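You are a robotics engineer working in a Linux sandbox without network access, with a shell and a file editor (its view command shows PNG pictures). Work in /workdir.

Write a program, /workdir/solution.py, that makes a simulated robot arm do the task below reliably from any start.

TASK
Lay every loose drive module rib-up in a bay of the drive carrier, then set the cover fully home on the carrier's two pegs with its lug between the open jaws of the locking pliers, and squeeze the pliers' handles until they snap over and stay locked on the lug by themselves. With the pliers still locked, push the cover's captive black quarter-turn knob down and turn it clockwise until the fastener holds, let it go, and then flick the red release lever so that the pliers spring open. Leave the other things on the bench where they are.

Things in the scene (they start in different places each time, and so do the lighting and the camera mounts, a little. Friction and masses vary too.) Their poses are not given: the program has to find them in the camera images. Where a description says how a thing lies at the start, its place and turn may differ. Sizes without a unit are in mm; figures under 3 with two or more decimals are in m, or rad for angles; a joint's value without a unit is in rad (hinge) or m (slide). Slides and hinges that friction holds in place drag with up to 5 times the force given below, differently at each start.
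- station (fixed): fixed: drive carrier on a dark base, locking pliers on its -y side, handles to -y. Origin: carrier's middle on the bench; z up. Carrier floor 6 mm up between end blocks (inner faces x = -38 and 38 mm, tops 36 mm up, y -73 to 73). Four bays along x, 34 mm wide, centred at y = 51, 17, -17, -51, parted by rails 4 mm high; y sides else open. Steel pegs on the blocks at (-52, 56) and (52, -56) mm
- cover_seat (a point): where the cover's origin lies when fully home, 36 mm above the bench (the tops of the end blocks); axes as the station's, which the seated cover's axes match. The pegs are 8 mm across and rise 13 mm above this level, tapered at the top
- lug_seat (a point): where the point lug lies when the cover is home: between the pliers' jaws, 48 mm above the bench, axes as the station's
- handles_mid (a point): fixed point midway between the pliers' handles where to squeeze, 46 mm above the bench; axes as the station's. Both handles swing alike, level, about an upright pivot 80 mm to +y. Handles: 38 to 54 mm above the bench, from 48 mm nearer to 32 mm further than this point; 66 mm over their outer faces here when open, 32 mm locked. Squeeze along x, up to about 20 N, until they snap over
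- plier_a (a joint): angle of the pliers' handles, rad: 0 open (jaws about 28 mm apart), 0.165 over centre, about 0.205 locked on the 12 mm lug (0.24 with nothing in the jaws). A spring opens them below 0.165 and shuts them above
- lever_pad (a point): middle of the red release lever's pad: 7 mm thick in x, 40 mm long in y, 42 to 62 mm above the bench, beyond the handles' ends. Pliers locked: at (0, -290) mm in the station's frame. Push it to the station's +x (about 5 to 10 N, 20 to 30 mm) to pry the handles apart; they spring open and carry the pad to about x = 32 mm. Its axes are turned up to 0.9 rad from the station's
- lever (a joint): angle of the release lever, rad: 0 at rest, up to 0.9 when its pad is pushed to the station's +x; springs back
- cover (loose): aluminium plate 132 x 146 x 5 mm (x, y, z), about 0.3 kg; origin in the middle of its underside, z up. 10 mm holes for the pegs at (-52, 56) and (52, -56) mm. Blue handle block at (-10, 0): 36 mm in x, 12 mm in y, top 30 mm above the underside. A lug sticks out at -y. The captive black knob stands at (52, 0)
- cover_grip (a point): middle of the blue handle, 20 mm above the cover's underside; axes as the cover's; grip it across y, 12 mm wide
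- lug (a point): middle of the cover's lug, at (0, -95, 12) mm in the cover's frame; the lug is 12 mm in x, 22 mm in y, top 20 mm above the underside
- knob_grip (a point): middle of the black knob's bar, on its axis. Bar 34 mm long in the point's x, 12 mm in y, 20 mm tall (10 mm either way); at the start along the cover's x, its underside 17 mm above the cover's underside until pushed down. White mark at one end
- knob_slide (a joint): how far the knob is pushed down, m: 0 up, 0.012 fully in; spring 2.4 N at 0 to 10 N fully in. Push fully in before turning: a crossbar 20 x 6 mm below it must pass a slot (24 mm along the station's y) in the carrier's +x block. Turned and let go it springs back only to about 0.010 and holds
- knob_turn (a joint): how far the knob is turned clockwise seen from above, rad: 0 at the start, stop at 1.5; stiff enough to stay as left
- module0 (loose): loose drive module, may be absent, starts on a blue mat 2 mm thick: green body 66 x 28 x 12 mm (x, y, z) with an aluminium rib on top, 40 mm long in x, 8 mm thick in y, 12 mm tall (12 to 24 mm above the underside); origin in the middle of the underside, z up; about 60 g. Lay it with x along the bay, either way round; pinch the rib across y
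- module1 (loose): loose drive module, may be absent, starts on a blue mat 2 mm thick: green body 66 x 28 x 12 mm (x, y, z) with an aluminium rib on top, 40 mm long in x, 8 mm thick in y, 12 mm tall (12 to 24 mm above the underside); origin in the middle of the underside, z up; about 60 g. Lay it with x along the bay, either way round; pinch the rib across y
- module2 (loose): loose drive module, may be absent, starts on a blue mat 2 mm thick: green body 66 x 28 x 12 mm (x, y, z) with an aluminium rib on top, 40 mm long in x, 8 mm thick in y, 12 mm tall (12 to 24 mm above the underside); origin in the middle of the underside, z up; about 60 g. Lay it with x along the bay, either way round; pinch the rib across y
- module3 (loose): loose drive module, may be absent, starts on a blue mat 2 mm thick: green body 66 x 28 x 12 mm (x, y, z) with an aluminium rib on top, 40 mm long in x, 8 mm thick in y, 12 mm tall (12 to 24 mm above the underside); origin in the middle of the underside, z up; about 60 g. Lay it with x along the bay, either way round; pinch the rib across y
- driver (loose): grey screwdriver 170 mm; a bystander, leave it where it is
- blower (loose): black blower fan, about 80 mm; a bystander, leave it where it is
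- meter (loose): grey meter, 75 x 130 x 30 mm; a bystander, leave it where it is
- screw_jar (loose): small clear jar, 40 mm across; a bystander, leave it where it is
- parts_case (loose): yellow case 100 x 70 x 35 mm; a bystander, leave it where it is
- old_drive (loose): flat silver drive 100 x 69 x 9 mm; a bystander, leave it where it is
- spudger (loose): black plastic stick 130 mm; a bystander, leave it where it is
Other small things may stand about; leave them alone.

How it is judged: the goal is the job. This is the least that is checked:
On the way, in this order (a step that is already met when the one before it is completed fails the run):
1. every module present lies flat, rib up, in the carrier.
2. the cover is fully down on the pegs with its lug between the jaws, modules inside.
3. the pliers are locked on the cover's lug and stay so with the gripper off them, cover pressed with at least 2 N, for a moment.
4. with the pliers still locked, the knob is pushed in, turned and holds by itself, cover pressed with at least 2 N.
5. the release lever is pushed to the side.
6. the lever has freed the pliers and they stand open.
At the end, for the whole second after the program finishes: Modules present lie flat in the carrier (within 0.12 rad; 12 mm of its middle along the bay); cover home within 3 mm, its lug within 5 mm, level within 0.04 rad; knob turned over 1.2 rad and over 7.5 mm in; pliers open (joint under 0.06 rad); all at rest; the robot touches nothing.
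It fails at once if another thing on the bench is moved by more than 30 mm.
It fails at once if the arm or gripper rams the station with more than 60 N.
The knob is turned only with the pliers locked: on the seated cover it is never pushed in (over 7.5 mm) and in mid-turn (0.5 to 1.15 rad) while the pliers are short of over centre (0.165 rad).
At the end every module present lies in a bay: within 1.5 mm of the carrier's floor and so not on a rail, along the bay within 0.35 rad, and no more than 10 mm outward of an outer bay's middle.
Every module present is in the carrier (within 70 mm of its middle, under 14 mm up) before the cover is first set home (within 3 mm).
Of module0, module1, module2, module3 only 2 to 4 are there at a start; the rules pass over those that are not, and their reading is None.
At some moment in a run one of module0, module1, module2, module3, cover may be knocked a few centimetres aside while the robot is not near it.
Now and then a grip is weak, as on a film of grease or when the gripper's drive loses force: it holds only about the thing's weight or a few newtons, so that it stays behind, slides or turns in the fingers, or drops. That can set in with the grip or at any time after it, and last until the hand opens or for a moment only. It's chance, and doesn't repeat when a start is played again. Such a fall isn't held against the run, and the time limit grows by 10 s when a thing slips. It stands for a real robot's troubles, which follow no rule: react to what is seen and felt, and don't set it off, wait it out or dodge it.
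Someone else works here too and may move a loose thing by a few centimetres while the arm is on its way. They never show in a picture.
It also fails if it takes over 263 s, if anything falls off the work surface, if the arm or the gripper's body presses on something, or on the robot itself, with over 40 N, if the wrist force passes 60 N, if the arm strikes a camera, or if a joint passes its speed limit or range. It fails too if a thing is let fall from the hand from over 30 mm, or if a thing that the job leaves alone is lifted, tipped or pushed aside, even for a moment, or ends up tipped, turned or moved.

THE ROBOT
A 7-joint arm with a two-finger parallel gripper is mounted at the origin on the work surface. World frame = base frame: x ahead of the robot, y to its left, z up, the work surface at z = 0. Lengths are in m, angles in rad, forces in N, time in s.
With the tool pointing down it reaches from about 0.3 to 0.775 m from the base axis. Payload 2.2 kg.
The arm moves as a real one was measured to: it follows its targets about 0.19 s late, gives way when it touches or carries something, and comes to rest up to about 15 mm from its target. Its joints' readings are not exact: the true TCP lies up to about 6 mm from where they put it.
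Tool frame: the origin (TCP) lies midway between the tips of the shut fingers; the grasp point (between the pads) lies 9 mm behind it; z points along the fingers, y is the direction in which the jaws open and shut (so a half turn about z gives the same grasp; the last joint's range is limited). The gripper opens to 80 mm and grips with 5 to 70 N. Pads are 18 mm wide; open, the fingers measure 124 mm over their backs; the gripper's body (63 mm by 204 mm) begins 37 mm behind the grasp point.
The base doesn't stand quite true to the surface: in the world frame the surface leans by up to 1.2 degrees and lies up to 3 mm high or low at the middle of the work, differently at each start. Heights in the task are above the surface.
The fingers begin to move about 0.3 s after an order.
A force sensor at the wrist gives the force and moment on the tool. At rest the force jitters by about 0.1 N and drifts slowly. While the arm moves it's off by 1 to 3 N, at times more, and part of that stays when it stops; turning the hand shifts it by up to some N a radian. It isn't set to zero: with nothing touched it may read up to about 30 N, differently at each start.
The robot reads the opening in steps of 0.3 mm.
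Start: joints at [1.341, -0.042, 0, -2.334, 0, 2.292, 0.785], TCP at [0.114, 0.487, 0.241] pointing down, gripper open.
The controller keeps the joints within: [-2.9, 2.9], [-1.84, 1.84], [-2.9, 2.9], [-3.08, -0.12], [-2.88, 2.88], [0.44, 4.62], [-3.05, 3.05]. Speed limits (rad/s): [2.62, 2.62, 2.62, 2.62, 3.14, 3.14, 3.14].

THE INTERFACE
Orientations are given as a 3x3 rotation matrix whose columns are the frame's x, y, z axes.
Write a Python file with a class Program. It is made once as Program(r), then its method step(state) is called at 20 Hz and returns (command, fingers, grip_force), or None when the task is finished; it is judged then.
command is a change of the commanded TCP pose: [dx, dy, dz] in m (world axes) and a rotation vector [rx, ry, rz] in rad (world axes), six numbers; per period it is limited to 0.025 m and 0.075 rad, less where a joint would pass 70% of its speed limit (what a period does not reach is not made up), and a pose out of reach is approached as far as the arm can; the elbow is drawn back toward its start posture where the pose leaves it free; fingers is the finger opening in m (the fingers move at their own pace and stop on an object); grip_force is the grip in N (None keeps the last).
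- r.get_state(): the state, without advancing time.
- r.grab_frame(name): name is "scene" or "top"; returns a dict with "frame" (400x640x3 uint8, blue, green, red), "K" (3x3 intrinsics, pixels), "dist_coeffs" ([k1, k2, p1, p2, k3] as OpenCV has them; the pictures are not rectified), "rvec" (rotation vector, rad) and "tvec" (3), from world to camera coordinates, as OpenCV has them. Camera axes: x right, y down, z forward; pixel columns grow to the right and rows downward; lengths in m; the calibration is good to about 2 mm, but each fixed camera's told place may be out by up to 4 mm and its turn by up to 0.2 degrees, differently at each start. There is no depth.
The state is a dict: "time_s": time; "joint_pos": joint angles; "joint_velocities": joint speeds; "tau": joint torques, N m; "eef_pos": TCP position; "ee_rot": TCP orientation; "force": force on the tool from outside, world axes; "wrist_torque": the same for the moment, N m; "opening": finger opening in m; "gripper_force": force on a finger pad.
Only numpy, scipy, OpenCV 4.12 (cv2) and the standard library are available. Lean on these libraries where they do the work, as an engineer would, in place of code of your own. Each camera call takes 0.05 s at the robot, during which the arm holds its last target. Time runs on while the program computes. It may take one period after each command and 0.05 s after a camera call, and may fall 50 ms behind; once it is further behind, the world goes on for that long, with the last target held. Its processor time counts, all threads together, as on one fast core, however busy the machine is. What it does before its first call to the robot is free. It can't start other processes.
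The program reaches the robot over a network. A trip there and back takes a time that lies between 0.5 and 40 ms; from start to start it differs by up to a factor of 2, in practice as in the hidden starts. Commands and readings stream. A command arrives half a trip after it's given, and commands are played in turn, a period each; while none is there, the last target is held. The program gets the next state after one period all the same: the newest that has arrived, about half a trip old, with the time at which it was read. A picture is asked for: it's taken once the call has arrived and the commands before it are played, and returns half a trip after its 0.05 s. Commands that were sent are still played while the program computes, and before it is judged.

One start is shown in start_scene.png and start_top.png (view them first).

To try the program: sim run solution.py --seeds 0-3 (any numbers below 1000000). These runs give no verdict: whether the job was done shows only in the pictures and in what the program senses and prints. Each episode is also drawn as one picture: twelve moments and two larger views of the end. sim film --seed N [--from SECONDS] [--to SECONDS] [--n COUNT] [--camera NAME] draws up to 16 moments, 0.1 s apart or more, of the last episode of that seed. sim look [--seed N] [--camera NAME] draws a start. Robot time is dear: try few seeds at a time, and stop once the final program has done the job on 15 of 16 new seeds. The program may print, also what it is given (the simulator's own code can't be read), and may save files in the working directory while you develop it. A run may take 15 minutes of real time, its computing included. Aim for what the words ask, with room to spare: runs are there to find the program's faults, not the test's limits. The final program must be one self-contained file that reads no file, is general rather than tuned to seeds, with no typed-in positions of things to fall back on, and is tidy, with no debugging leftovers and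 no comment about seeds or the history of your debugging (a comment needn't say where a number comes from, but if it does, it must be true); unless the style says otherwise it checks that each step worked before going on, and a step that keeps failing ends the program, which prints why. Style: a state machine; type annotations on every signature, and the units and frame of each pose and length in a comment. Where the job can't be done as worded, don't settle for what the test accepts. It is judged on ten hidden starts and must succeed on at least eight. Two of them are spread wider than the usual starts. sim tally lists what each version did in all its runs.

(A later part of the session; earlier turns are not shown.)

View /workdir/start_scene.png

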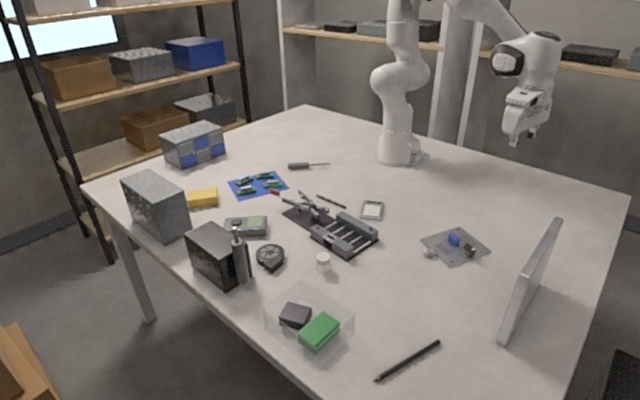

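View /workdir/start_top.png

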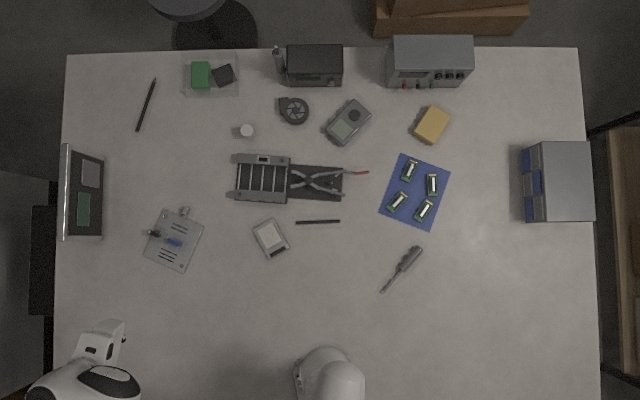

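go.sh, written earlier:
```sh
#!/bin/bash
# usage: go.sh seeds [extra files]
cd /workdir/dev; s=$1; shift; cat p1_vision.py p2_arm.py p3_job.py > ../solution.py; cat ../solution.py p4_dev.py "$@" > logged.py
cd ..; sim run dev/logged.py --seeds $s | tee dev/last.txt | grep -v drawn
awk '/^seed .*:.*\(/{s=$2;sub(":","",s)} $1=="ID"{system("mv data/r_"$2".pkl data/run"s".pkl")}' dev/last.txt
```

View /workdir/pics/film_121_415.png

```bash
cd /workdir; cat dev/p1_vision.py
```

```bash
cd /workdir; sed -n 1,420p dev/p3_job.py; cat dev/go.sh dev/shots.py
```

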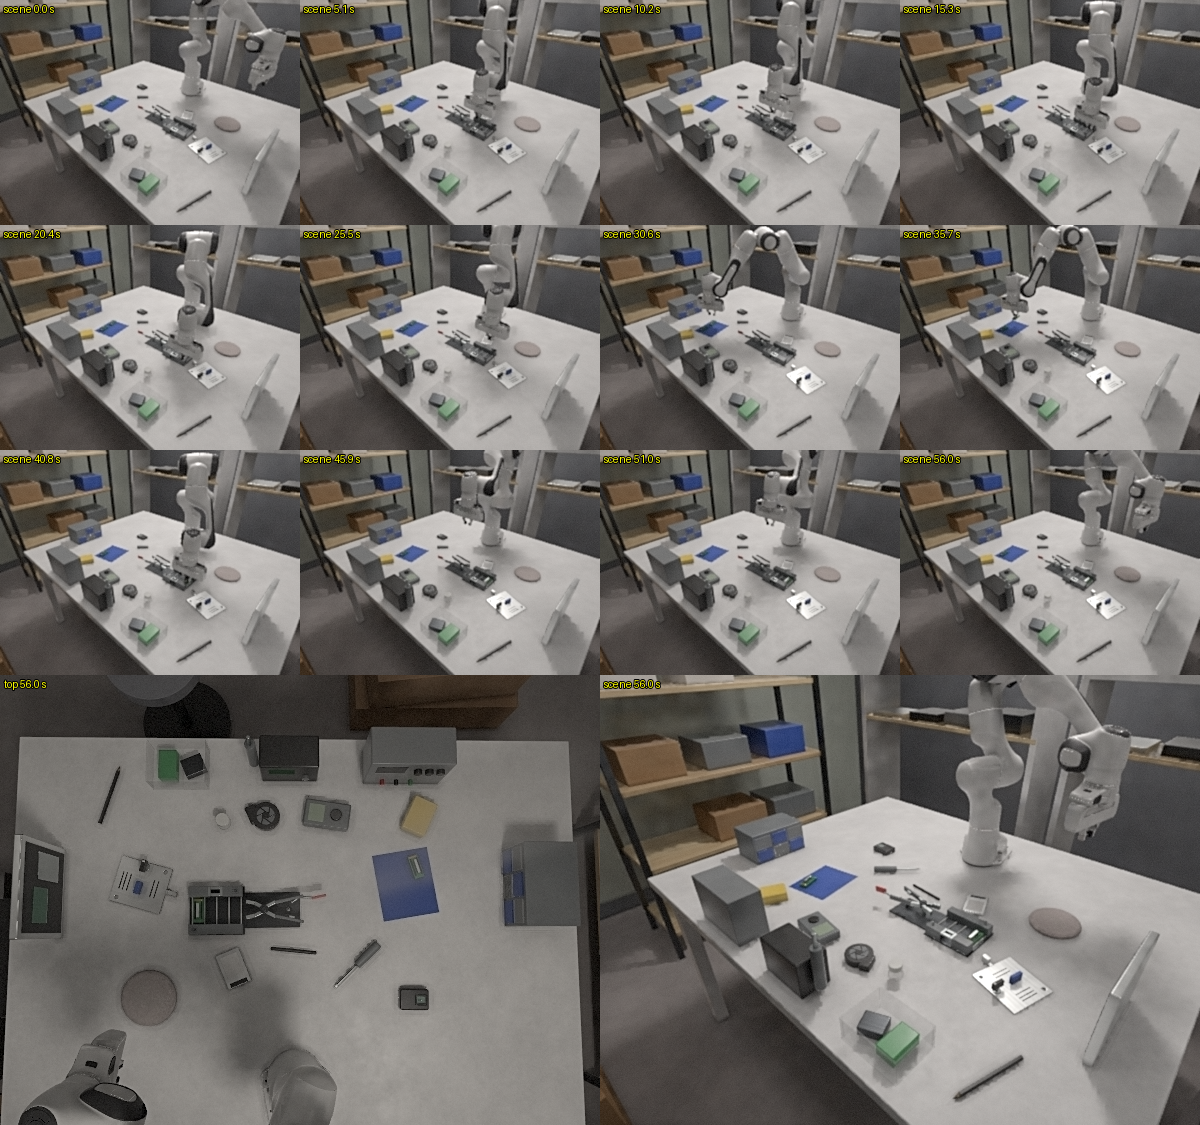

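```text
"""Load the drive carrier, seat its cover, clamp it, fasten it and free the pliers.

The job is a state machine (class Job): each state acts, checks the result and names the next
state. Things are found by drawing simple models of them into the camera pictures and fitting
the drawings. The station is also touched with the fingertips, which ties the cameras to the
arm's own readings.

Conventions, unless a comment says otherwise:
  * lengths in m, angles in rad, forces in N, times in s;
  * a pose is a 4x4 matrix that takes a thing's own frame to the world (robot base) frame;
  * points, directions and forces are in the world frame.
"""
from __future__ import annotations

from collections import Counter, deque
from dataclasses import dataclass
from enum import Enum, auto
from typing import Any, Callable, Generator, Optional, Sequence, TypeVar

import cv2
import numpy as np
from numpy.typing import ArrayLike
from scipy.spatial.transform import Rotation

cv2.setNumThreads(1)

Array = np.ndarray
Result = TypeVar("Result")
Action = Generator[None, None, Result]  # yields once per control period, then returns its result

MM = 1e-3  # m
X_AXIS, Y_AXIS, Z_AXIS = np.eye(3)


# ---------------------------------------------------------------------------------- geometry

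def shift(x: float = 0.0, y: float = 0.0, z: float = 0.0) -> Array:
    """Translation by (x, y, z) m, along the axes of the pose it is appended to."""
    pose = np.eye(4)
    pose[:3, 3] = x, y, z
    return pose


def turn(x: float = 0.0, y: float = 0.0, z: float = 0.0) -> Array:
    """Rotation by the rotation vector (x, y, z) rad, in the axes of the pose it is appended to."""
    pose = np.eye(4)
    pose[:3, :3] = Rotation.from_rotvec([x, y, z]).as_matrix()
    return pose


def transform(pose: Array, points: ArrayLike) -> Array:
    """Points (m) in a pose's own frame, expressed in its parent frame."""
    return np.asarray(points) @ pose[:3, :3].T + pose[:3, 3]


def relative(frame: Array, pose: Array) -> Array:
    """A world pose expressed in another world pose's frame."""
    return np.linalg.solve(frame, pose)


def about(pivot: Array, motion: Array) -> Array:
    """A rigid motion (m) given in the frame of the pose pivot, expressed in its parent frame."""
    return pivot @ motion @ np.linalg.inv(pivot)


def nudged(pose: Array, step: Array) -> Array:
    """A pose moved by step[:3] m and turned about its origin by step[3:] rad, world axes."""
    result = turn(*step[3:]) @ pose
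    result[:3, 3] = pose[:3, 3] + step[:3]
    return result


def difference(goal: Array, start: Array) -> Array:
    """The step (m and rad, world axes) that nudges the pose start onto the pose goal."""
    rotation = Rotation.from_matrix(goal[:3, :3] @ start[:3, :3].T)
    return np.r_[goal[:3, 3] - start[:3, 3], rotation.as_rotvec()]


def norm(vector: ArrayLike) -> float:
    """Length of a vector, in its own unit."""
    return float(np.linalg.norm(vector))


def distance(one: Array, other: Array) -> float:
    """Distance (m) between the origins of two poses in the same frame."""
    return norm(one[:3, 3] - other[:3, 3])


def yaw_of(pose: Array) -> float:
    """Heading (rad) of a pose's x axis in its parent frame."""
    return float(np.arctan2(pose[1, 0], pose[0, 0]))


def tilt_of(pose: Array) -> float:
    """Angle (rad) between a pose's z axis and that of its parent frame."""
    return float(np.arccos(np.clip(pose[2, 2], -1.0, 1.0)))


# ------------------------------------------------------------------------------------ models

@dataclass(frozen=True)
class Face:
    """A flat convex patch. Faces of like paint and normal are taken to look alike."""
    corners: Array  # m, model frame
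    normal: Array  # outward, model frame
    paint: str


PAINTS = {  # blue, green, red, as shares of the bench's brightness
    "base": (.2, .2, .2), "floor": (.25, .25, .25), "block": (.6, .6, .6), "metal": (1., 1., 1.),
    "steel": (.75, .75, .75), "black": (.1, .1, .1), "vent": (.15, .15, .15),
    "hole": (.6, .6, .6), "collar": (.4, .4, .4), "lug": (1., 1., 1.), "mark": (1.2, 1.2, 1.2),
    "blue": (.8, .4, .25), "green": (.38, .54, .34), "chip": (.18, .24, .17),
    "gold": (.58, .7, .7), "pliers": (.6, .6, .6),
}


def patch(outline: ArrayLike, z: float, paint: str) -> list[Face]:
    """An upward face with the given xy outline at height z; mm, model frame."""
    return [Face(np.insert(np.asarray(outline, float), 2, z, axis=1) * MM, Z_AXIS, paint)]


def rectangle(x0: float, x1: float, y0: float, y1: float) -> Array:
    """Anticlockwise outline; mm, model frame."""
    return np.array([(x0, y0), (x1, y0), (x1, y1), (x0, y1)], float)


def circle(x: float, y: float, radius: float) -> Array:
    """Anticlockwise outline; mm, model frame."""
    angles = np.arange(8) * np.pi / 4
    return np.c_[x + radius * np.cos(angles), y + radius * np.sin(angles)]


def box(x0: float, x1: float, y0: float, y1: float, z0: float, z1: float,
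        paint: str) -> list[Face]:
    """The six faces of a box; mm, model frame."""
    outline = rectangle(x0, x1, y0, y1)
    low, high = (np.insert(outline, 2, z, axis=1) * MM for z in (z0, z1))
    sides = [Face(np.array([low[i - 1], low[i], high[i], high[i - 1]]), normal, paint)
             for i, normal in enumerate((-X_AXIS, -Y_AXIS, X_AXIS, Y_AXIS))]
    return [Face(low, -Z_AXIS, paint), *sides, Face(high, Z_AXIS, paint)]


def placed(faces: list[Face], pose: Array) -> list[Face]:
    """Faces moved to a pose (m) in the model frame."""
    return [Face(transform(pose, face.corners), pose[:3, :3] @ face.normal, face.paint)
            for face in faces]


class Model:
    """A thing's visible faces, listed from the bottom up."""

    def __init__(self, parts: Sequence[list[Face]], level: float) -> None:
        self.faces = [face for part in parts for face in part]
        self.level = level  # m, model frame: the height of most of its visible detail
        self.corners = np.vstack([face.corners for face in self.faces])  # m, model frame
        self.splits = np.cumsum([len(face.corners) for face in self.faces])[:-1]
        self.normals = np.array([face.normal for face in self.faces])
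        self.offsets = np.array([face.normal @ face.corners[0] for face in self.faces])  # m
        keys = [(face.paint, *face.normal) for face in self.faces]
        kinds = list(dict.fromkeys(keys))
        self.labels = [kinds.index(key) + 1 for key in keys]  # label 0 is the background
        self.colours = np.array([(1., 1., 1.)] + [PAINTS[kind[0]] for kind in kinds], np.float32)


def cover_model(knob_turn: float, knob_depth: float) -> Model:
    """The cover with its knob turned clockwise (rad) and pushed in (m); parts in mm."""
    knob = box(-17, 17, -6, 6, 17, 37, "black") + patch(rectangle(9, 15, -2, 2), 37, "mark")
    return Model([
        box(-66, 66, -73, 73, 0, 5, "metal"),
        *(patch(rectangle(-27, 23, y - 1.2, y + 1.2), 5, "vent") for y in (56, 46, 34, -34, -46)),
        patch(circle(-52, 56, 5), 5, "hole"),
        patch(circle(52, -56, 5), 5, "hole"),
        patch(circle(52, 0, 13), 6, "collar"),
        box(-6, 6, -84, -73, 0, 5, "lug"),
        box(-6, 6, -106, -84, 0, 20, "lug"),
        box(-28, 8, -6, 6, 5, 30, "blue"),
        placed(knob, shift(0.052, 0.0, -knob_depth) @ turn(z=-knob_turn)),
    ], level=0.010)


# Parts in mm and their shifts in m, each in its thing's own frame.
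COVER = cover_model(0.0, 0.0)
STATION = Model([
    box(-50, 50, -232, -77, 0, 3, "base"),
    box(-68, 68, -77, 77, 0, 3, "base"),
    box(-38, 38, -73, 73, 3, 6, "floor"),
    *(box(-38, 38, y - 2, y + 2, 6, 10, "metal") for y in (-68, -34, 0, 34, 68)),
    *(placed(box(-5, 5, -30, 28, 42, 54, "pliers"), shift(y=-0.130) @ turn(z=side * 0.5))
      + placed(box(-5, 5, -11, 11, 42, 54, "pliers"), shift(side * -0.0195, -0.093)
               @ turn(z=side * 0.2))
      + placed(box(-3, 3, -42, 42, 38, 54, "pliers"), shift(side * 0.0275, -0.200)
               @ turn(z=side * 0.2)) for side in (-1, 1)),
    box(-66, -38, -73, 73, 3, 36, "block"),
    box(38, 66, -73, 73, 3, 36, "block"),
    patch(rectangle(38, 66, -20, 20), 36, "steel"),
    patch(rectangle(48, 56, -12, 12), 36, "black"),
    box(-55, -49, 53, 59, 36, 47, "hole"),
    box(49, 55, -59, -53, 36, 47, "hole"),
], level=0.015)
MODULE = Model([
    box(-33, 33, -14, 14, 0, 12, "green"),
    patch(rectangle(-22, 24, -11.5, 11.5), 12, "chip"),
    patch(rectangle(25, 31, -10.5, 10.5), 12, "gold"),
    box(-20, 20, -4, 4, 12, 24, "metal"),
], level=0.016)


# ------------------------------------------------------------------------------------ vision

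BLUE, GREEN, RED = range(3)


class View:
    """A picture with its calibration. Colours are scaled so that the bench is about (1, 1, 1)."""

    def __init__(self, shot: dict[str, Any], correction: Array = np.eye(4)) -> None:
        """The correction, a rigid motion (m, world), moves the camera from its told pose."""
        self.intrinsics = np.asarray(shot["K"], float)
        self.distortion = np.asarray(shot["dist_coeffs"], float)
        told = shift(*np.ravel(shot["tvec"])) @ turn(*np.ravel(shot["rvec"]))  # world to camera
        pose = correction @ np.linalg.inv(told)  # the camera's, m, world
        self.rotation = pose[:3, :3].T  # world to camera
        self.rvec = Rotation.from_matrix(self.rotation).as_rotvec()
        self.centre = pose[:3, 3]  # m, world
        frame = shot["frame"]
        self.size = np.array(frame.shape[1::-1])  # pixels: columns, rows
        bench = np.mgrid[0.25:0.7:12j, -0.45:0.45:20j, 0:0:1j].reshape(3, -1).T  # m, world
        columns, rows = np.clip(self.project(bench).astype(int), 0, self.size - 1).T
        white = np.maximum(np.percentile(frame[rows, columns], 65, axis=0), 1.0)
        self.image = frame * (1.0 / white).astype(np.float32)
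        self.clear = np.ones(frame.shape[:2], np.uint8)  # 0 where the robot hides the bench

    def project(self, points: ArrayLike) -> Array:
        """Pixels of world points (m)."""
        points = np.ascontiguousarray(points, float).reshape(-1, 3)
        return cv2.projectPoints(points, self.rvec, -self.rotation @ self.centre,
                                 self.intrinsics, self.distortion)[0][:, 0]

    def unproject(self, pixels: ArrayLike, plane: Array) -> Array:
        """World points (m) where pixels' rays meet the xy plane of a world pose."""
        pixels = np.ascontiguousarray(pixels, float).reshape(-1, 1, 2)
        flat = cv2.undistortPoints(pixels, self.intrinsics, self.distortion)[:, 0]
        rays = np.insert(flat, 2, 1.0, axis=1) @ self.rotation
        reach = (plane[:3, 3] - self.centre) @ plane[:3, 2] / (rays @ plane[:3, 2])
        return self.centre + rays * reach[:, None]

    def silhouette(self, points: Array) -> Array:
        """Mask of the pixels inside the convex hull of world points (m)."""
        hull = cv2.convexHull(np.rint(self.project(points)).astype(np.int32))
        return cv2.fillConvexPoly(np.zeros_like(self.clear), hull, 1)

    def hide(self, points: Array) -> None:
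        """Leave out what lies behind the convex hull of world points (m)."""
        self.clear[self.silhouette(points) > 0] = 0

    def tint(self, channel: int) -> Array:
        """How far one colour channel stands above both others, relative to the brightness."""
        planes = list(cv2.split(cv2.GaussianBlur(self.image, (0, 0), 0.7)))
        own = planes.pop(channel)
        return (own - np.maximum(*planes)) / (own + 0.15) * self.clear

    def greenish(self) -> Array:
        """Mask of the green pixels, including those into which the mat's blue has bled."""
        blue, green, red = cv2.split(cv2.GaussianBlur(self.image, (0, 0), 0.7) + 0.15)
        return ((red < 0.94 * green) & (0.7 * green < blue) & (blue < 1.06 * green)) * self.clear

    def clutter(self) -> Array:
        """Mask of the pixels that show edges of things rather than bare bench."""
        smooth = cv2.GaussianBlur(self.image, (0, 0), 1.0)
        return cv2.morphologyEx(smooth, cv2.MORPH_GRADIENT, np.ones((3, 3))).max(axis=2) > 0.1


def blobs(mask: Array, smallest: int, largest: int) -> list[Array]:
    """Pixels (column, row) of each connected patch in a mask whose area is in the given range."""
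    count, labels, stats, _ = cv2.connectedComponentsWithStats(mask.astype(np.uint8))
    return [cv2.findNonZero((labels == i).astype(np.uint8))[:, 0] for i in range(1, count)
            if smallest <= stats[i, cv2.CC_STAT_AREA] <= largest]


class Comparison:
    """Compares a drawing of a model with the part of a view around it."""

    FINE = 4  # drawn samples per pixel, each way
    MARGIN = 7  # pixels around the model
    SHARP, BROAD = 0.7, 2.5  # pixels: only detail between these two blurs is compared

    def __init__(self, view: View, model: Model, pose: Array) -> None:
        self.view, self.model = view, model
        outline = view.project(transform(pose, model.corners))
        self.low = np.clip(outline.min(0).astype(int) - self.MARGIN, 0, view.size - 8)
        high = np.clip(outline.max(0).astype(int) + self.MARGIN + 1, self.low + 8, view.size)
        window = np.s_[self.low[1]:high[1], self.low[0]:high[0]]
        self.image = view.image[window]
        self.clear = cv2.erode(view.clear[window], np.ones((3, 3))).astype(np.float32)
        self.seen = self.detail(self.image)
        self.pixels = np.mgrid[window][::-1].reshape(2, -1).T
        index = np.arange(self.clear.size).reshape(self.clear.shape) * len(model.colours)
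        self.bins = index.repeat(self.FINE, 0).repeat(self.FINE, 1)

    def detail(self, image: Array) -> Array:
        """The image without its noise and its broad shading."""
        return (cv2.GaussianBlur(image, (0, 0), self.SHARP)
                - cv2.GaussianBlur(image, (0, 0), self.BROAD))

    def coverage(self, pose: Array) -> Array:
        """The share of each pixel that each label covers, with the model at a world pose."""
        model = self.model
        eye = transform(np.linalg.inv(pose), self.view.centre)  # m, model frame
        fine = (self.view.project(transform(pose, model.corners)) - self.low + 0.5) * self.FINE
        outlines = np.split(np.rint((fine - 0.5) * 16).astype(np.int32), model.splits)
        canvas = np.zeros(self.bins.shape, np.uint8)
        facing = np.flatnonzero(model.normals @ eye > model.offsets)
        for i in facing if eye[2] > 0 else facing[::-1]:
            cv2.fillConvexPoly(canvas, outlines[i], model.labels[i], shift=4)
        counts = np.bincount((self.bins + canvas).ravel(),
                             minlength=self.clear.size * len(model.colours))
        shares = counts.reshape(*self.clear.shape, -1).astype(np.float32) / self.FINE ** 2
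        return cv2.GaussianBlur(shares, (3, 3), 0.5)

    def draw(self, pose: Array) -> tuple[Array, Array]:
        """The model at a world pose, in colours fitted to the view, and each pixel's weight."""
        shares = self.coverage(pose)
        outside = shares[..., 0]
        bare = (outside > 0.98) * self.clear + np.float32(1e-4)
        ground = (cv2.GaussianBlur(self.image * bare[..., None], (0, 0), 2.0)
                  * (outside / cv2.GaussianBlur(bare, (0, 0), 2.0))[..., None])
        faces = shares[..., 1:].reshape(outside.size, -1)
        used = faces * self.clear.reshape(-1, 1)
        prior = 0.5  # weight of the nominal colours, in pixels
        colours = np.linalg.solve(
            used.T @ used + prior * np.eye(faces.shape[1], dtype=np.float32),
            used.T @ (self.image - ground).reshape(-1, 3) + prior * self.model.colours[1:])
        weight = cv2.dilate((outside < 0.7).astype(np.float32), np.ones((3, 3))) * self.clear
        return ground + (faces @ colours).reshape(ground.shape), weight

    def likeness(self, pose: Array) -> float:
        """Correlation, inside its outline, with the model at a world pose in nominal colours."""
        shares = self.coverage(pose)
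        inside = (shares[..., 0] < 0.15) & (self.clear > 0)
        if inside.sum() < 20:
            return 0.0
        opponents = np.array([(1, 1, 1), (0, 6, -6), (-3, 3, 0)]).T  # brightness and two hues
        seen, drawn = (np.sqrt(np.minimum(image[inside], 1.2)) @ opponents
                       for image in (self.image, shares @ self.model.colours))
        for values in (seen, drawn):
            values[:, ::2] -= values[:, ::2].mean(axis=0)  # sheen and the blue mat shift these
        contrast = max(norm(seen), 0.7 * norm(drawn))  # a faint pattern scores low
        return float(np.sum(seen * drawn)) / (contrast * norm(drawn) + 1e-9)

    def linearise(self, pose: Array) -> tuple[Array, Array, float]:
        """Normal equations for a step (m and rad, world axes) of the pose, and the correlation."""
        drawing, weight = self.draw(pose)
        drawn = self.detail(drawing)
        used = weight > 0
        if used.sum() < 20:
            return np.zeros((6, 6)), np.zeros(6), 0.0
        view = self.view
        slopes = np.stack(np.gradient(drawn, axis=(1, 0)), axis=-1)[used]  # per pixel moved
        points = view.unproject(self.pixels[used.ravel()], pose @ shift(z=self.model.level))
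        local = (points - view.centre) @ view.rotation.T  # m, camera frame
        depth = local[:, 2, None, None]
        flow = (view.rotation[:2] - local[:, :2, None] / depth * view.rotation[2]) / depth
        by_shift = slopes @ flow * view.intrinsics[0, 0]
        by_turn = np.cross((points - pose[:3, 3])[:, None], by_shift)
        jacobian = np.concatenate([by_shift, by_turn], axis=2).reshape(-1, 6)
        seen, drawn = self.seen[used], drawn[used]
        misfit = np.sum((seen - drawn) ** 2, axis=1)
        scale = 6.0 * np.median(misfit) + 1e-4
        weighted = jacobian.T * np.repeat(1.0 / (scale + misfit), 3)  # Cauchy loss
        correlation = float(np.sum(seen * drawn)) / (norm(seen) * norm(drawn) + 1e-9)
        return weighted @ jacobian, weighted @ (drawn - seen).ravel(), correlation


@dataclass
class Sighting:
    """Where a thing was seen."""
    pose: Array  # m, world
    score: float  # correlation of drawing and picture, up to 1


FLAT = (0, 1, 5)  # a fit may change x, y and the turn about z, in the thing's own axes
PINCHED = (0, 2, 4)  # x, z and the turn about y
FREE = (0, 1, 2, 3, 4, 5)


def fit(views: Sequence[View], model: Model, pose: Array, freedoms: Sequence[int] = FLAT,
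        rounds: int = 10) -> Sighting:
    """Refine a rough world pose of a model by Gauss-Newton steps."""
    comparisons = [Comparison(view, model, pose) for view in views]
    unit = np.array([MM] * 3 + [0.02] * 3)  # m and rad of like effect
    score = 0.0
    for _ in range(rounds):
        hessians, gradients, scores = zip(*(each.linearise(pose) for each in comparisons))
        score = float(np.mean(scores))
        basis = (np.kron(np.eye(2), pose[:3, :3]) * unit)[:, list(freedoms)]
        step = np.linalg.solve(basis.T @ sum(hessians) @ basis + 0.1 * np.eye(len(freedoms)),
                               basis.T @ sum(gradients))
        pose = nudged(pose, basis @ np.clip(step, -4.0, 4.0))
        if norm(step) < 0.06:
            break
    return Sighting(pose, score)


def lying(bench: Array, point: Array, yaw: float) -> Array:
    """World pose at a world point (m), parallel to the bench and turned by yaw from its axes."""
    pose = bench @ turn(z=yaw)
    pose[:3, 3] = point
    return pose


def find_station(view: View) -> Sighting:
    """Search the top view for the station, taking the bench to be the world's xy plane."""
    cell = 0.005  # m per map cell
    corner = np.array([0.05, -0.75])  # m, world: where the map begins
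    grid = np.mgrid[0:200, 0:300].transpose(1, 2, 0) * cell + corner
    pixels = view.project(np.insert(grid, 2, STATION.level, axis=2)).reshape(grid.shape)
    grey = cv2.GaussianBlur(view.image.mean(axis=2), (0, 0), 1.0)
    plan = cv2.remap(grey, pixels.astype(np.float32), None, cv2.INTER_LINEAR, borderValue=1.0)
    middle = shift(y=0.077)  # m: takes the station's frame to the middle of its footprint
    half, fine = 36, 3  # template's half width in cells; samples per cell
    guesses = []
    for yaw in np.arange(0.0, 2 * np.pi, np.pi / 40):
        canvas = np.ones((2 * half * fine,) * 2, np.float32)
        for face in STATION.faces:
            if face.normal[2] > 0:
                cells = transform(turn(z=yaw) @ middle, face.corners)[:, 1::-1] / cell + half
                cv2.fillConvexPoly(canvas, ((cells + 0.5) * fine).astype(np.int32),
                                   PAINTS[face.paint][GREEN])
        template = cv2.resize(canvas, (2 * half,) * 2, interpolation=cv2.INTER_AREA)
        _, score, _, best = cv2.minMaxLoc(cv2.matchTemplate(plan, template, cv2.TM_CCOEFF_NORMED))
        place = corner + (np.array(best[::-1]) + half) * cell  # m, world
        guesses.append(Sighting(shift(*place) @ turn(z=yaw) @ middle, score))
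    return fit([view], STATION, best_of(guesses).pose, rounds=15)


def best_of(sightings: Sequence[Sighting]) -> Sighting:
    """The sighting with the highest score, or one that scores 0 if there is none."""
    return max(sightings, key=lambda each: each.score, default=Sighting(np.eye(4), 0.0))


def search(view: View, model: Model, poses: Sequence[Array], spread: ArrayLike,
           count: int = 1, allowed: Optional[Array] = None) -> list[Array]:
    """Slide drawings of a model at world poses by up to spread pixels; the best world poses.

    If a mask is given, the model's middle must fall on one of its allowed pixels.
    """
    spread = np.broadcast_to(spread, 2).astype(int)
    maps = []
    for pose in poses:
        comparison = Comparison(view, model, pose)
        size = np.array(comparison.clear.shape[::-1])
        region = cv2.getRectSubPix(view.image, (size + 2 * spread).tolist(),
                                   (comparison.low + (size - 1) / 2).tolist())
        colours = model.colours.copy()
        colours[0] = np.median(region[::2, ::2], axis=(0, 1))
        template = comparison.detail(comparison.coverage(pose) @ colours)
        maps.append(cv2.matchTemplate(comparison.detail(np.minimum(region, 1.3)),
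                                      template / (norm(template) + 1e-9), cv2.TM_CCORR))
    scores, choices = np.max(maps, axis=0), np.argmax(maps, axis=0)
    if allowed is not None:
        middle = view.project(transform(poses[0], (0.0, 0.0, model.level)))[0]
        scores *= cv2.getRectSubPix(allowed, scores.shape[::-1], middle.tolist())
    found = []
    for _ in range(count):
        _, score, _, peak = cv2.minMaxLoc(scores)
        if found and score <= 0:
            break
        pose = poses[choices[peak[::-1]]]
        plane = pose @ shift(z=model.level)
        moved = view.unproject(view.project(plane[:3, 3]) + peak - spread, plane)[0]
        found.append(shift(*(moved - plane[:3, 3])) @ pose)
        cv2.circle(scores, peak, 7, -1.0, cv2.FILLED)
    return found


def within_reach(point: Array) -> bool:
    """Whether the arm can get at a world point (m) on the bench from above."""
    return 0.26 < norm(point[:2]) < 0.81 and point[0] > 0.1


def fit_module(view: View, pose: Array) -> Sighting:
    """Refine a rough world pose of a module, either way round, and score it by its likeness."""
    def scored(start: Array, rounds: int) -> Sighting:
        fitted = fit([view], MODULE, start, rounds=rounds).pose
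        return Sighting(fitted, Comparison(view, MODULE, fitted).likeness(fitted))

    first = best_of([scored(pose, 0), scored(pose, 3)])
    if first.score < 0.4:
        return first
    second = best_of([scored(first.pose @ shift(x=x) @ turn(z=yaw), 0)
                      for x in np.arange(-0.008, 0.009, 0.002) for yaw in (0.0, np.pi)])  # m, rad
    third = scored(second.pose, 6)
    if third.score < second.score - 0.1:
        return second
    return Sighting(third.pose, max(second.score, third.score))


def overlap(one: Array, other: Array) -> float:
    """The share of their footprints that modules at two world poses have in common."""
    half = np.array([0.033, 0.014, 1.0])  # m, module frame; height is of no account
    samples = np.mgrid[-0.9:0.9:10j, -0.9:0.9:10j, 0:0:1j].reshape(3, -1).T * half
    return float(np.all(np.abs(transform(relative(other, one), samples)) < half, axis=1).mean())


def things_on_mat(view: View) -> Array:
    """Mask of the gaps that things leave in the blue mat in the top view."""
    blue = view.tint(BLUE) > 0.08
    mat = np.zeros_like(view.clear)
    for pixels in blobs(blue, 1800, 6000):
        if within_reach(view.unproject(pixels.mean(0), np.eye(4))[0]):
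            cv2.fillConvexPoly(mat, cv2.convexHull(pixels), 1)
    return cv2.erode(mat, np.ones((5, 5))) * ~blue * view.clear


def find_modules(view: View, bench: Array, hints: Sequence[Array]) -> list[Sighting]:
    """The rib-up modules in the top view.

    They are taken to lie on the bench (world pose), or near the world poses given as hints.
    """
    candidates = [fit_module(view, hint) for hint in hints]
    green = view.greenish()
    for pixels in blobs(cv2.dilate(green | things_on_mat(view), np.ones((5, 5))), 90, 4000):
        low, high = pixels.min(0), pixels.max(0)
        middle = view.unproject((low + high) / 2, bench @ shift(z=0.002))[0]  # m, world
        if within_reach(middle):
            poses = [lying(bench, middle, yaw) for yaw in np.arange(0.0, 2 * np.pi, np.pi / 15.5)]
            hull = cv2.fillConvexPoly(np.zeros_like(green), cv2.convexHull(pixels), 1)
            found = search(view, MODULE, poses, (high - low) / 2 + 2, 1 + len(pixels) // 150,
                           cv2.erode(hull, np.ones((5, 5))))
            candidates += [fit_module(view, pose) for pose in found]
    modules: list[Sighting] = []
    for each in sorted(candidates, key=lambda sighting: -sighting.score):
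        green_share = cv2.mean(green, view.silhouette(transform(each.pose, MODULE.corners)))[0]
        if (each.score > max(0.5, 0.83 - green_share)
                and sum(overlap(each.pose, other.pose) for other in modules) < 0.25):
            modules.append(each)
    return modules


HANDLE = shift(-0.010, 0.0, 0.020)  # m, cover frame: middle of the blue handle


def find_cover(view: View, bench: Array) -> Sighting:
    """The cover in the top view, taken to lie on the xy plane of bench (world pose)."""
    blue = view.tint(BLUE)
    candidates = []
    for threshold in (0.1, 0.06, 0.16):  # glare washes the handle out; the plate can look blue too
        for pixels in blobs(blue > threshold, 20, 220):
            handle = view.unproject(pixels.mean(0), bench @ HANDLE)[0]  # m, world
            if within_reach(handle):
                poses = [lying(bench, handle, yaw) @ np.linalg.inv(HANDLE)
                         for yaw in np.arange(0.0, 2 * np.pi, np.pi / 24)]
                candidates.append(fit([view], COVER, search(view, COVER, poses, 3)[0], rounds=15))
        if best_of(candidates).score > 0.62:
            break
    return best_of(candidates)


def find_propped_cover(top: View, scene: View, flat: Array) -> Sighting:
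    """The cover when it may lean or lie on something; flat is its world pose if it did not."""
    leans = [np.eye(4)] + [about(HANDLE, turn(angle * np.cos(way), angle * np.sin(way)))
                           for angle in (0.22, 0.45) for way in np.arange(8) * np.pi / 4]
    shapes = [fit([top], COVER, flat @ lean, FREE, rounds=5) for lean in leans]
    sightings = []
    for shape in sorted(shapes, key=lambda each: -each.score)[:4]:
        ray = top.centre - shape.pose[:3, 3]
        heights = np.arange(0.0, 0.065, 0.005) + flat[2, 3] - shape.pose[2, 3]  # m
        raised = best_of([fit([scene], COVER, shift(*ray * height / ray[2]) @ shape.pose, rounds=1)
                          for height in heights])
        sightings.append(fit([top, scene], COVER, raised.pose, FREE, rounds=15))
    return best_of(sightings)


def find_cover_slip(view: View, believed: Array) -> Array:
    """The held cover's pose (m) in the frame of its believed world pose.

    The fingers leave it free to slide in its x and z and to swing about its y.
    """
    poses = [believed @ turn(y=pitch) for pitch in np.arange(-0.3, 0.31, 0.1)]
    rough = search(view, COVER, poses, 5)[0]
    ray, across = rough[:3, 3] - view.centre, believed[:3, 1]
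    rough = shift(*ray * ((believed - rough)[:3, 3] @ across) / (ray @ across)) @ rough
    free = best_of([fit([view], COVER, start, PINCHED, rounds=15) for start in (believed, rough)])
    level = fit([view], COVER, believed, PINCHED[:1], rounds=15)
    if free.score < 0.55:
        return np.eye(4)
    slip = relative(believed, free.pose)
    x, _, z = slip[:3, 3]
    clear = free.score > level.score + 0.06
    if clear and tilt_of(slip) > 0.15:
        return slip
    if not (clear and abs(x) > 0.010):  # one view confuses a small swing with a small slide
        x = np.median([0.0, x, relative(believed, level.pose)[0, 3]])
    return shift(x, 0.0, np.clip(z, -0.012, 0.0))


def find_knob_turn(view: View, cover: Array) -> float:
    """How far (rad, clockwise) the knob is turned on a cover near a world pose."""
    cover = fit([view], COVER, cover).pose
    angles = np.linspace(0.0, 1.5, 31)  # rad
    scores = [Comparison(view, cover_model(angle, 0.005), cover).linearise(cover)[2]
              for angle in angles]
    return float(angles[np.argmax(scores)])


def sameness(before: View, after: View, model: Model, pose: Array) -> float:
    """Correlation of two views within the outline of a model at a world pose; 1 if hidden."""
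    old, new = (Comparison(view, model, pose) for view in (before, after))
    inside = (old.coverage(pose)[..., 0] < 0.9) & (old.clear * new.clear > 0)
    if inside.sum() < 40:
        return 1.0
    return float(np.corrcoef(old.seen[inside].ravel(), new.seen[inside].ravel())[0, 1])
```

```text


# --------------------------------------------------------------------------------------- job

# Places in the station's frame, m.
BAYS = tuple(shift(0.0, y, 0.006) for y in (0.051, 0.017, -0.017, -0.051))
SEAT = shift(z=0.036)
HANDLES = shift(0.0, -0.210, 0.038)  # fingertips when squeezing the pliers
KNOB = shift(0.052, 0.0, 0.073)  # top of the knob's bar while it is up
PAD_LOCKED = shift(0.0, -0.290, 0.052)  # middle of the lever's pad with the pliers locked
PAD_OPEN = shift(0.032, -0.287, 0.052)  # the same with the pliers open
OVERHANG = np.vstack([  # x and y along the open handles and the lever, under which things can slide
    np.linspace((-0.020, -0.160), (-0.036, -0.244), 9),
    np.linspace((0.020, -0.160), (0.036, -0.244), 9),
    np.linspace((0.028, -0.250), (0.036, -0.310), 7)])
CLEARANCE = 0.072  # m above the bench at which a load passes over the station
HOVER = 0.075  # m above a grasp from which the hand feels its way down
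SEATED = 0.0015  # m: a thing felt to lie no higher than this above its place is in it

KNOB_TRAVEL = 0.012  # m
KNOB_HELD = 0.0085  # m: a fastened knob stays further in than this
KNOB_STOP = 1.5  # rad
FINGERTIPS = (0.009, 0.0143)  # m, hand x and y: half the shut fingers' size 8 mm above the TCP
# Hand poses (m, world) that leave the cameras a clear view; each hides another bit of the bench.
LOOKOUTS = (shift(0.31, 0.0, 0.24), turn(z=1.35) @ shift(0.40, 0.0, 0.24))
HALF_TURN = turn(z=np.pi)
QUARTER_TURN = turn(z=np.pi / 2)


@dataclass(frozen=True)
class Part:
    """How a kind of loose thing is recognised and held."""
    name: str
    model: Model
    grasp: Array  # hand pose in its frame (m): the fingertips rest on it, astride the grip
    relief: float  # m that the fingertips rise before closing, so as not to catch on an edge
    width: float  # m across the grip
    crosswise: Array  # hand pose in its frame (m) for pinching the grip by its ends
    length: float  # m along the grip
    grip: float  # N
    weight: float  # N


DRIVE_MODULE = Part("module", MODULE, shift(z=0.012), 0.002, 0.008,
                    shift(z=0.016) @ QUARTER_TURN, 0.040, 40.0, 0.6)
COVER_PLATE = Part("cover", COVER, shift(-0.004, 0.0, 0.005), 0.0, 0.012,
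                   HANDLE @ QUARTER_TURN, 0.036, 65.0, 3.0)


def station_gap(point: Array) -> float:
    """How far (m) a point (m, station frame) lies beside the carrier and the pliers."""
    return norm(point[:2] - np.clip(point[:2], (-0.066, -0.250), (0.066, 0.073)))


def is_overhung(corners: Array) -> bool:
    """Whether the pliers reach over a thing with these corners (m, station frame), or nearly so."""
    outline = cv2.convexHull((corners[:, :2] / MM).astype(np.float32))  # mm
    return any(cv2.pointPolygonTest(outline, point.tolist(), True) > -11 for point in OVERHANG / MM)


class State(Enum):
    """The steps of the job."""
    SEE_STATION = auto()
    TOUCH_STATION = auto()
    TAKE_STOCK = auto()
    MAKE_ROOM = auto()
    PICK_MODULE = auto()
    PLACE_MODULE = auto()
    PICK_COVER = auto()
    PLACE_COVER = auto()
    LOCK_PLIERS = auto()
    FASTEN_KNOB = auto()
    FREE_PLIERS = auto()
    DONE = auto()


@dataclass(frozen=True)
class Step:
    """What a state does, where to go on from if it fails, and how often it may fail."""
    act: Callable[[], Action[State]]
    retry: State
    tries: int


class Job:
    """The state machine."""

    def __init__(self, robot: Any, arm: Arm) -> None:
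        self.robot, self.arm = robot, arm
        self.state = State.SEE_STATION
        self.station = np.eye(4)  # world pose; its xy plane is the bench
        self.corrections = {"top": np.eye(4), "scene": np.eye(4)}  # rigid motions: m, world
        self.views: dict[str, View] = {}  # from the latest survey
        self.module_count = 2  # the most seen at once, and there are at least two
        self.filled: set[int] = set()  # bays in which a module was felt to reach the floor
        self.bay = 0  # the bay being filled
        self.part = DRIVE_MODULE  # the kind of thing to pick up
        self.target = np.eye(4)  # its world pose
        self.doubted = np.eye(4)  # world pose of the last target that seemed to have moved
        self.grasp = np.eye(4)  # hand pose in the held thing's frame, m
        self.knob_touched = False
        self.steps = {
            State.SEE_STATION: Step(self.see_station, State.SEE_STATION, 3),
            State.TOUCH_STATION: Step(self.touch_station, State.SEE_STATION, 3),
            State.TAKE_STOCK: Step(self.take_stock, State.TAKE_STOCK, 2),
            State.MAKE_ROOM: Step(self.make_room, State.TAKE_STOCK, 4),
            State.PICK_MODULE: Step(self.pick_module, State.TAKE_STOCK, 8),
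            State.PLACE_MODULE: Step(self.place_module, State.TAKE_STOCK, 6),
            State.PICK_COVER: Step(self.pick_cover, State.TAKE_STOCK, 6),
            State.PLACE_COVER: Step(self.place_cover, State.TAKE_STOCK, 5),
            State.LOCK_PLIERS: Step(self.lock_pliers, State.LOCK_PLIERS, 4),
            State.FASTEN_KNOB: Step(self.fasten_knob, State.FASTEN_KNOB, 4),
            State.FREE_PLIERS: Step(self.free_pliers, State.FREE_PLIERS, 3),
        }

    def run(self) -> Action[None]:
        """Work through the states until the job is done or a step keeps failing."""
        failures: Counter[State] = Counter()
        while self.state is not State.DONE:
            step = self.steps[self.state]
            try:
                self.state = yield from step.act()
            except Setback as setback:
                failures[self.state] += 1
                print(f"{self.arm.state['time_s']:.1f} s, {self.state.name}: {setback}")
                yield from self.back_off()
                if failures[self.state] >= step.tries:
                    print(f"Giving up: {self.state.name} failed {step.tries} times ({setback}).")
                    return
                self.state = State.MAKE_ROOM if isinstance(setback, Cramped) else step.retry
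        print(f"Job done with {self.module_count} modules.")

    # Moves and looks that the states share.

    def height(self, pose: Array) -> float:
        """How far (m) a world pose lies above the bench."""
        return float(relative(self.station, pose)[2, 3])

    def above(self, pose: Array, height: float) -> Array:
        """A world pose, raised if need be to height m above the bench."""
        return shift(*self.station[:3, 2] * max(0.0, height - self.height(pose))) @ pose

    def on_station(self, pose: Array, margin: float) -> bool:
        """Whether a world pose lies over the carrier or the pliers, or within margin m of them."""
        return station_gap(relative(self.station, pose)[:3, 3]) <= margin

    def rise(self, height: float = CLEARANCE + 0.02) -> Action[None]:
        """Lift the hand straight up to at least height m above the bench."""
        if self.height(self.arm.reference) < height - 0.001:
            yield from self.arm.move(self.above(self.arm.reference, height), speed=0.15)
            yield from self.arm.wait(0.1)

    def travel(self, goal: Array, height: float = CLEARANCE + 0.02,
               tolerance: float = 0.0015) -> Action[None]:
        """Go up, across at no less than height m above the bench, and down to a world pose."""
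        yield from self.rise(height)
        yield from self.arm.move(self.above(goal, height))
        yield from self.arm.wait(0.1)
        self.arm.tare()
        yield from self.arm.reach(goal, tolerance, speed=0.12)

    def back_off(self) -> Action[None]:
        """After a setback: set down what is held, let go and rise."""
        arm = self.arm
        arm.comply()
        arm.relax()
        loaded, arm.load, arm.guarded = arm.load > 0, 0.0, False
        yield from arm.wait(0.4)
        if loaded:
            yield from arm.touch(-self.station[:3, 2], self.height(arm.hand), speed=0.03)
        if arm.fingers < arm.opening - 0.003:
            yield from arm.release(min(arm.opening + 0.014, 0.08))
        yield from self.rise()
        arm.tare()
        arm.guarded = True

    def look(self, camera: str) -> View:
        """A new picture, with the robot masked out."""
        view = View(self.robot.grab_frame(camera), self.corrections[camera])
        for hull in self.arm.hulls():
            view.hide(hull)
        return view

    def survey(self, lookout: Array = LOOKOUTS[0]) -> Action[None]:
        """Move the hand aside to a world pose and take a picture with each camera."""
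        yield from self.rise()
        yield from self.arm.move(lookout)
        yield from self.arm.wait(0.3)
        self.arm.tare()
        self.views = {camera: self.look(camera) for camera in self.corrections}

    def match_cameras(self) -> None:
        """Correct the cameras' poses so that they show the station where it was felt."""
        twist = 0.0  # rad between the cameras' headings and the arm's; the top view tells it best
        for camera, view in self.views.items():
            seen = fit([view], STATION, search(view, STATION, [self.station], 7)[0], rounds=20)
            if seen.score < 0.5:
                raise Setback(f"the {camera} camera does not show the station where it was felt")
            miss = difference(self.station, seen.pose)
            twist = miss[5] if camera == "top" else twist
            ray = self.station[:3, 3] - view.centre
            across = miss[:3] - ray * (miss[:3] @ ray) / (ray @ ray)  # m, world
            self.corrections[camera] = (about(self.station, turn(z=twist)) @ shift(*across)
                                        @ self.corrections[camera])

    def handiest(self, *hands: Array) -> Array:
        """No turn or a half turn: which one, appended to world hand poses, suits the wrist."""
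        def cost(flip: Array) -> float:
            angles = [wrist_angle(hand @ flip) for hand in hands]
            turning = np.abs(np.diff([wrist_angle(self.arm.reference), *angles])).sum()
            return turning + 100 * max(0.0, np.abs(angles).max() - WRIST_RANGE)
        return min((np.eye(4), HALF_TURN), key=cost)

    def feel(self, start: Array, direction: Array, height: float) -> Action[Array]:
        """Touch the station from a hand pose (m) along a direction, both in its frame.

        The hand gets there at height m above the bench. Returns the TCP at contact (m, world).
        """
        yield from self.travel(self.station @ start, height, tolerance=0.003)
        direction = self.station[:3, :3] @ direction
        contact = yield from self.arm.touch(direction, 0.045)
        if contact is None:
            raise Setback("the station is not where it was seen")
        yield from self.arm.move(shift(*-0.004 * direction) @ self.arm.reference)
        return contact[:3, 3]

    def slide(self, outward: float) -> Action[None]:
        """Slide the gripped target a short, free way to a place that the pliers do not overhang.

        It ends at least outward m further from the station, or that much nearer if negative.
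        """
        top = self.views["top"]
        corners = self.target_corners()
        margin = np.ones((5, 5))  # pixels
        own = cv2.dilate(top.silhouette(transform(self.station, corners)), margin)
        clutter = top.clutter() & (own == 0)

        def cost(way: Array) -> float:
            swept = top.silhouette(transform(self.station, np.vstack([corners, corners + way])))
            return norm(way) + MM * np.count_nonzero(cv2.dilate(swept, margin) * clutter)

        ways = [length * turn(z=angle)[:3, 0] for length in np.arange(0.01, 0.16, 0.01)
                for angle in np.arange(16) * np.pi / 8]  # m, station axes
        middle = relative(self.station, self.target)[:3, 3]  # m, station frame
        ways = [way for way in ways if not is_overhung(corners + way)
                and (station_gap(middle + way) - station_gap(middle)) / outward > 1]
        if not ways:
            raise Setback(f"there is nowhere to slide the {self.part.name} to")
        aside = self.station[:3, :3] @ (min(ways, key=cost) + 0.003 * Z_AXIS)  # m, world
        yield from self.arm.reach(shift(*aside) @ self.arm.reference, 0.004, speed=0.04)

    def target_corners(self) -> Array:
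        """The corners of the thing to pick up; m, station frame."""
        return transform(relative(self.station, self.target), self.part.model.corners)

    def descend(self, hand: Array, line: Array, near: float,
                beyond: float) -> Action[Optional[Array]]:
        """Feel down from HOVER to a world pose, along an upward world direction line.

        The hand goes slowly from near m before the pose to beyond m past it. Returns its world
        pose at contact, if there is any.
        """
        contact = yield from self.arm.touch(-line, HOVER - near, speed=0.04)
        if contact is None:
            contact = yield from self.arm.touch(-line, near + beyond, speed=0.018, tare=False)
        return contact

    def pick(self, destination: Array, doubt: float = 0.0) -> Action[None]:
        """Grip the target in a way that also suits its destination (world pose), and lift it.

        If it may lie up to doubt m higher than thought, it is felt for along the line of sight.
        """
        arm, part = self.arm, self.part
        self.grasp = part.grasp @ self.handiest(self.target @ part.grasp, destination @ part.grasp)
        hand = self.target @ self.grasp
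        sight = self.views["top"].centre - hand[:3, 3]
        line = sight / norm(sight) if doubt else hand[:3, 2]
        arm.fingers = part.width + 0.017
        yield from self.travel(shift(*line * HOVER) @ hand, tolerance=0.003)
        if (sameness(self.views["scene"], self.look("scene"), part.model, self.target) < 0.8
                and distance(self.target, self.doubted) > 0.003):
            self.doubted = self.target
            raise Setback(f"the {part.name} has been moved")
        contact = yield from self.descend(hand, line, 0.015 + doubt, 0.02)
        if contact is None:
            raise Setback(f"the fingers did not meet the {part.name}")
        short = relative(hand, contact)[2, 3]  # m: the gripper's body may have met something first
        yield from arm.move(arm.reference @ shift(z=part.relief))
        yield from self.grip(Cramped if short > 0.004 else Setback)
        if short > 0.004 and not doubt:
            self.grasp, hand = self.grasp @ shift(z=short), contact
        corners = self.target_corners()
        if self.height(contact) < 0.03 and is_overhung(corners):
            yield from self.slide(0.002)
        hanging = self.height(hand) + part.relief - corners[:, 2].min()  # m below the hand
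        yield from self.rise(max(CLEARANCE + hanging, self.height(arm.hand) + 0.035))
        if arm.grip_is_weak():
            raise Setback(f"the grip is too weak to carry the {part.name}")

    def lower(self, place: Array, start: float) -> Action[float]:
        """Lower the held thing from start m above a world pose; how far (m) above it it stops."""
        hand = place @ self.grasp
        yield from self.travel(hand @ shift(z=start), self.height(hand) + start, tolerance=0.0012)
        contact = yield from self.arm.touch(-place[:3, 2], start + 0.02)
        if contact is None:
            raise Setback("the load met nothing to rest on")
        return float(relative(hand, contact)[2, 3])

    def regrip(self, place: Array) -> Action[float]:
        """Let the held thing rest and feel how far (m) above a world pose it really lies.

        This also undoes any slide in the fingers, which are left just open.
        """
        yield from self.arm.release(self.part.width + 0.003)
        contact = yield from self.arm.touch(-place[:3, 2], 0.03)
        if contact is None:
            raise Setback(f"the {self.part.name} is no longer under the fingers")
        return float(relative(place @ self.part.grasp, contact)[2, 3])

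    def grip(self, failure: type[Setback] = Setback) -> Action[None]:
        """Shut the fingers on the thing, and raise failure if they stop at another width."""
        width = yield from self.arm.close(self.part.grip)
        if abs(width - self.part.width) > 0.002:
            raise failure(f"the fingers did not close on the {self.part.name}")
        self.arm.load = self.part.weight

    def pad_is_at(self, place: Array) -> bool:
        """Whether the latest survey shows the lever's red pad at a place (m, station frame)."""
        outline = np.insert(rectangle(-3, 3, -10, 10), 2, 0, axis=1) * MM  # the pad's frame
        points = transform(self.station @ place, outline)
        redness = [cv2.mean(view.tint(RED), view.silhouette(points))[0]
                   for view in self.views.values()]
        return bool(np.mean(redness) > 0.06)

    def check_cover(self) -> None:
        """Make sure that the latest survey shows the cover home."""
        seen = fit([self.views["top"]], COVER, self.station @ SEAT)
        miss = difference(seen.pose, self.station @ SEAT)
        if seen.score < 0.5 or norm(miss[:3]) > 0.003 or norm(miss[3:]) > 0.04:
            raise Setback("the cover is not seen to lie home")

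    def knob_depth(self) -> Action[float]:
        """Feel with the shut fingers how far (m) the knob stands pushed in."""
        yield from self.rise(0.08)
        yield from self.arm.close(20.0)
        yaw = yaw_of(relative(self.station, self.arm.reference))
        top = yield from self.feel(KNOB @ shift(z=0.007) @ turn(z=yaw), -Z_AXIS, 0.08)
        return KNOB[2, 3] - self.height(shift(*top))

    def twist_knob(self, angle: float) -> Action[None]:
        """Turn the gripped knob clockwise by angle rad, letting it guide the hand's place."""
        arm = self.arm
        arm.servoed = np.diag([0.0, 0.0, 0.0, 1.0, 1.0, 1.0])
        yield from arm.move(arm.reference @ turn(z=-angle), spin=0.6)
        yield from arm.wait(0.4)
        arm.comply()

    def locate_cover(self) -> Optional[Array]:
        """The cover's world pose in the latest survey; what it hides is then masked out."""
        top = self.views["top"]
        seen = find_cover(top, self.station)
        if seen.score > 0 and (seen.score < 0.62 or self.on_station(seen.pose, 0.08)):
            seen = find_propped_cover(top, self.views["scene"], seen.pose)
        if seen.score < 0.55:
            return None
        top.hide(transform(seen.pose, COVER.corners))
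        return seen.pose

    def sort_modules(self) -> tuple[set[int], set[int], list[Array]]:
        """From the latest survey: empty bays, bays still filled, other modules' world poses."""
        top = self.views["top"]
        green = top.greenish()
        bays = [self.station @ bay for bay in BAYS]
        inside = np.insert(rectangle(-30, 30, -9, 9), 2, 12, axis=1) * MM  # a bay's frame
        loose = [seen.pose for seen in find_modules(top, self.station, bays)
                 if seen.score > 0.58 or not self.on_station(seen.pose, 0.0)]  # rails mimic ribs
        empty, stowed = set(), set()
        for i, bay in enumerate(bays):
            region = top.silhouette(transform(bay, inside))
            hidden = cv2.mean(top.clear, region)[0] < 0.8
            misses = [np.abs(relative(bay, pose)[:2, 3]) for pose in loose]  # m, station axes
            home = [np.all(miss < (0.010, 0.004)) for miss in misses]
            overlapped = any(np.all(miss < (0.03, 0.026)) for miss in misses)
            shows_green = cv2.mean(green, region)[0] > 0.2
            if i in self.filled and (hidden or any(home) or (shows_green and not overlapped)):
                stowed.add(i)
                loose = [pose for pose, at_home in zip(loose, home) if not at_home]
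            elif not (hidden or shows_green or overlapped):
                empty.add(i)
        return empty, stowed, loose

    # The states.

    def see_station(self) -> Action[State]:
        """Find the station in the top view."""
        if self.views:
            yield from self.survey()
        else:
            self.views = {camera: self.look(camera) for camera in self.corrections}
        seen = find_station(self.views["top"])
        if seen.score < 0.5:
            raise Setback("the station is not to be seen")
        self.station = seen.pose
        return State.TOUCH_STATION

    def touch_station(self) -> Action[State]:
        """Feel the end blocks for the station's pose as the arm reads it; match the cameras."""
        self.arm.fingers, self.arm.grip = 0.0, 60.0
        corner = SEAT @ shift(-0.052, -0.050)  # m, station frame: where it is first touched
        tops = [(yield from self.feel(corner @ shift(z=0.02), -Z_AXIS, 0.09))]
        self.station = self.station @ shift(z=self.height(shift(*tops[0])) - SEAT[2, 3])
        # The -x block's end gives y; two places on its inner face give x and the heading.
        end = yield from self.feel(shift(-0.054, -0.106, 0.028), Y_AXIS, 0.044)
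        near = yield from self.feel(shift(-0.012, -0.055, 0.028), -X_AXIS, 0.064)
        local = transform(np.linalg.inv(self.station), [near, end])  # m, station frame
        self.station = self.station @ shift(local[0, 0] + 0.038 - FINGERTIPS[0],
                                            local[1, 1] + 0.073 + FINGERTIPS[1])
        far = yield from self.feel(shift(-0.020, 0.055, 0.028), -X_AXIS, 0.0)
        along = (far - near) @ self.station[:3, :3]  # m, station axes
        self.station = self.station @ about(corner, turn(z=np.arctan2(-along[0], along[1])))
#!/bin/bash
# usage: go.sh seeds [extra files]
cd /workdir/dev; s=$1; shift; cat p1_vision.py p2_arm.py p3_job.py > ../solution.py; cat ../solution.py p4_dev.py "$@" > logged.py
cd ..; sim run dev/logged.py --seeds $s | tee dev/last.txt | grep -v drawn
awk '/^seed .*:.*\(/{s=$2;sub(":","",s)} $1=="ID"{system("mv data/r_"$2".pkl data/run"s".pkl")}' dev/last.txt
import sys;sys.path.insert(0,'/workdir')
from u import pickle,tile
from solution import *
np.set_printoptions(suppress=True,linewidth=200,precision=2)
def run(n):return pickle.load(open(f'/workdir/data/run{n}.pkl','rb'))
def view(s):
    v=View(s['shot'],s['corr'])
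    for h in Arm(s['st']).hulls():v.hide(h)
    return v
def crop(s,P=None,h=45,sz=400,mask=True):
    v=view(s);c=v.project(transform(s['station'],(0,0,.04)) if P is None else P)[0]
    im=v.image.copy()
    if mask:im[v.clear==0]*=(.85,.85,1.1)
    a=(cv2.resize(cv2.getRectSubPix(im,(2*h,2*h),c.round().tolist()),(sz,sz),interpolation=cv2.INTER_CUBIC)*200).clip(0,255).astype('u1')
    return cv2.putText(a,f"{s['st']['time_s']:.1f} {s['state']}",(3,14),0,.5,(0,0,255))
def save(l,n=4,f='b'):cv2.imwrite(f'/workdir/pics/{f}.png',tile(l,n))
```

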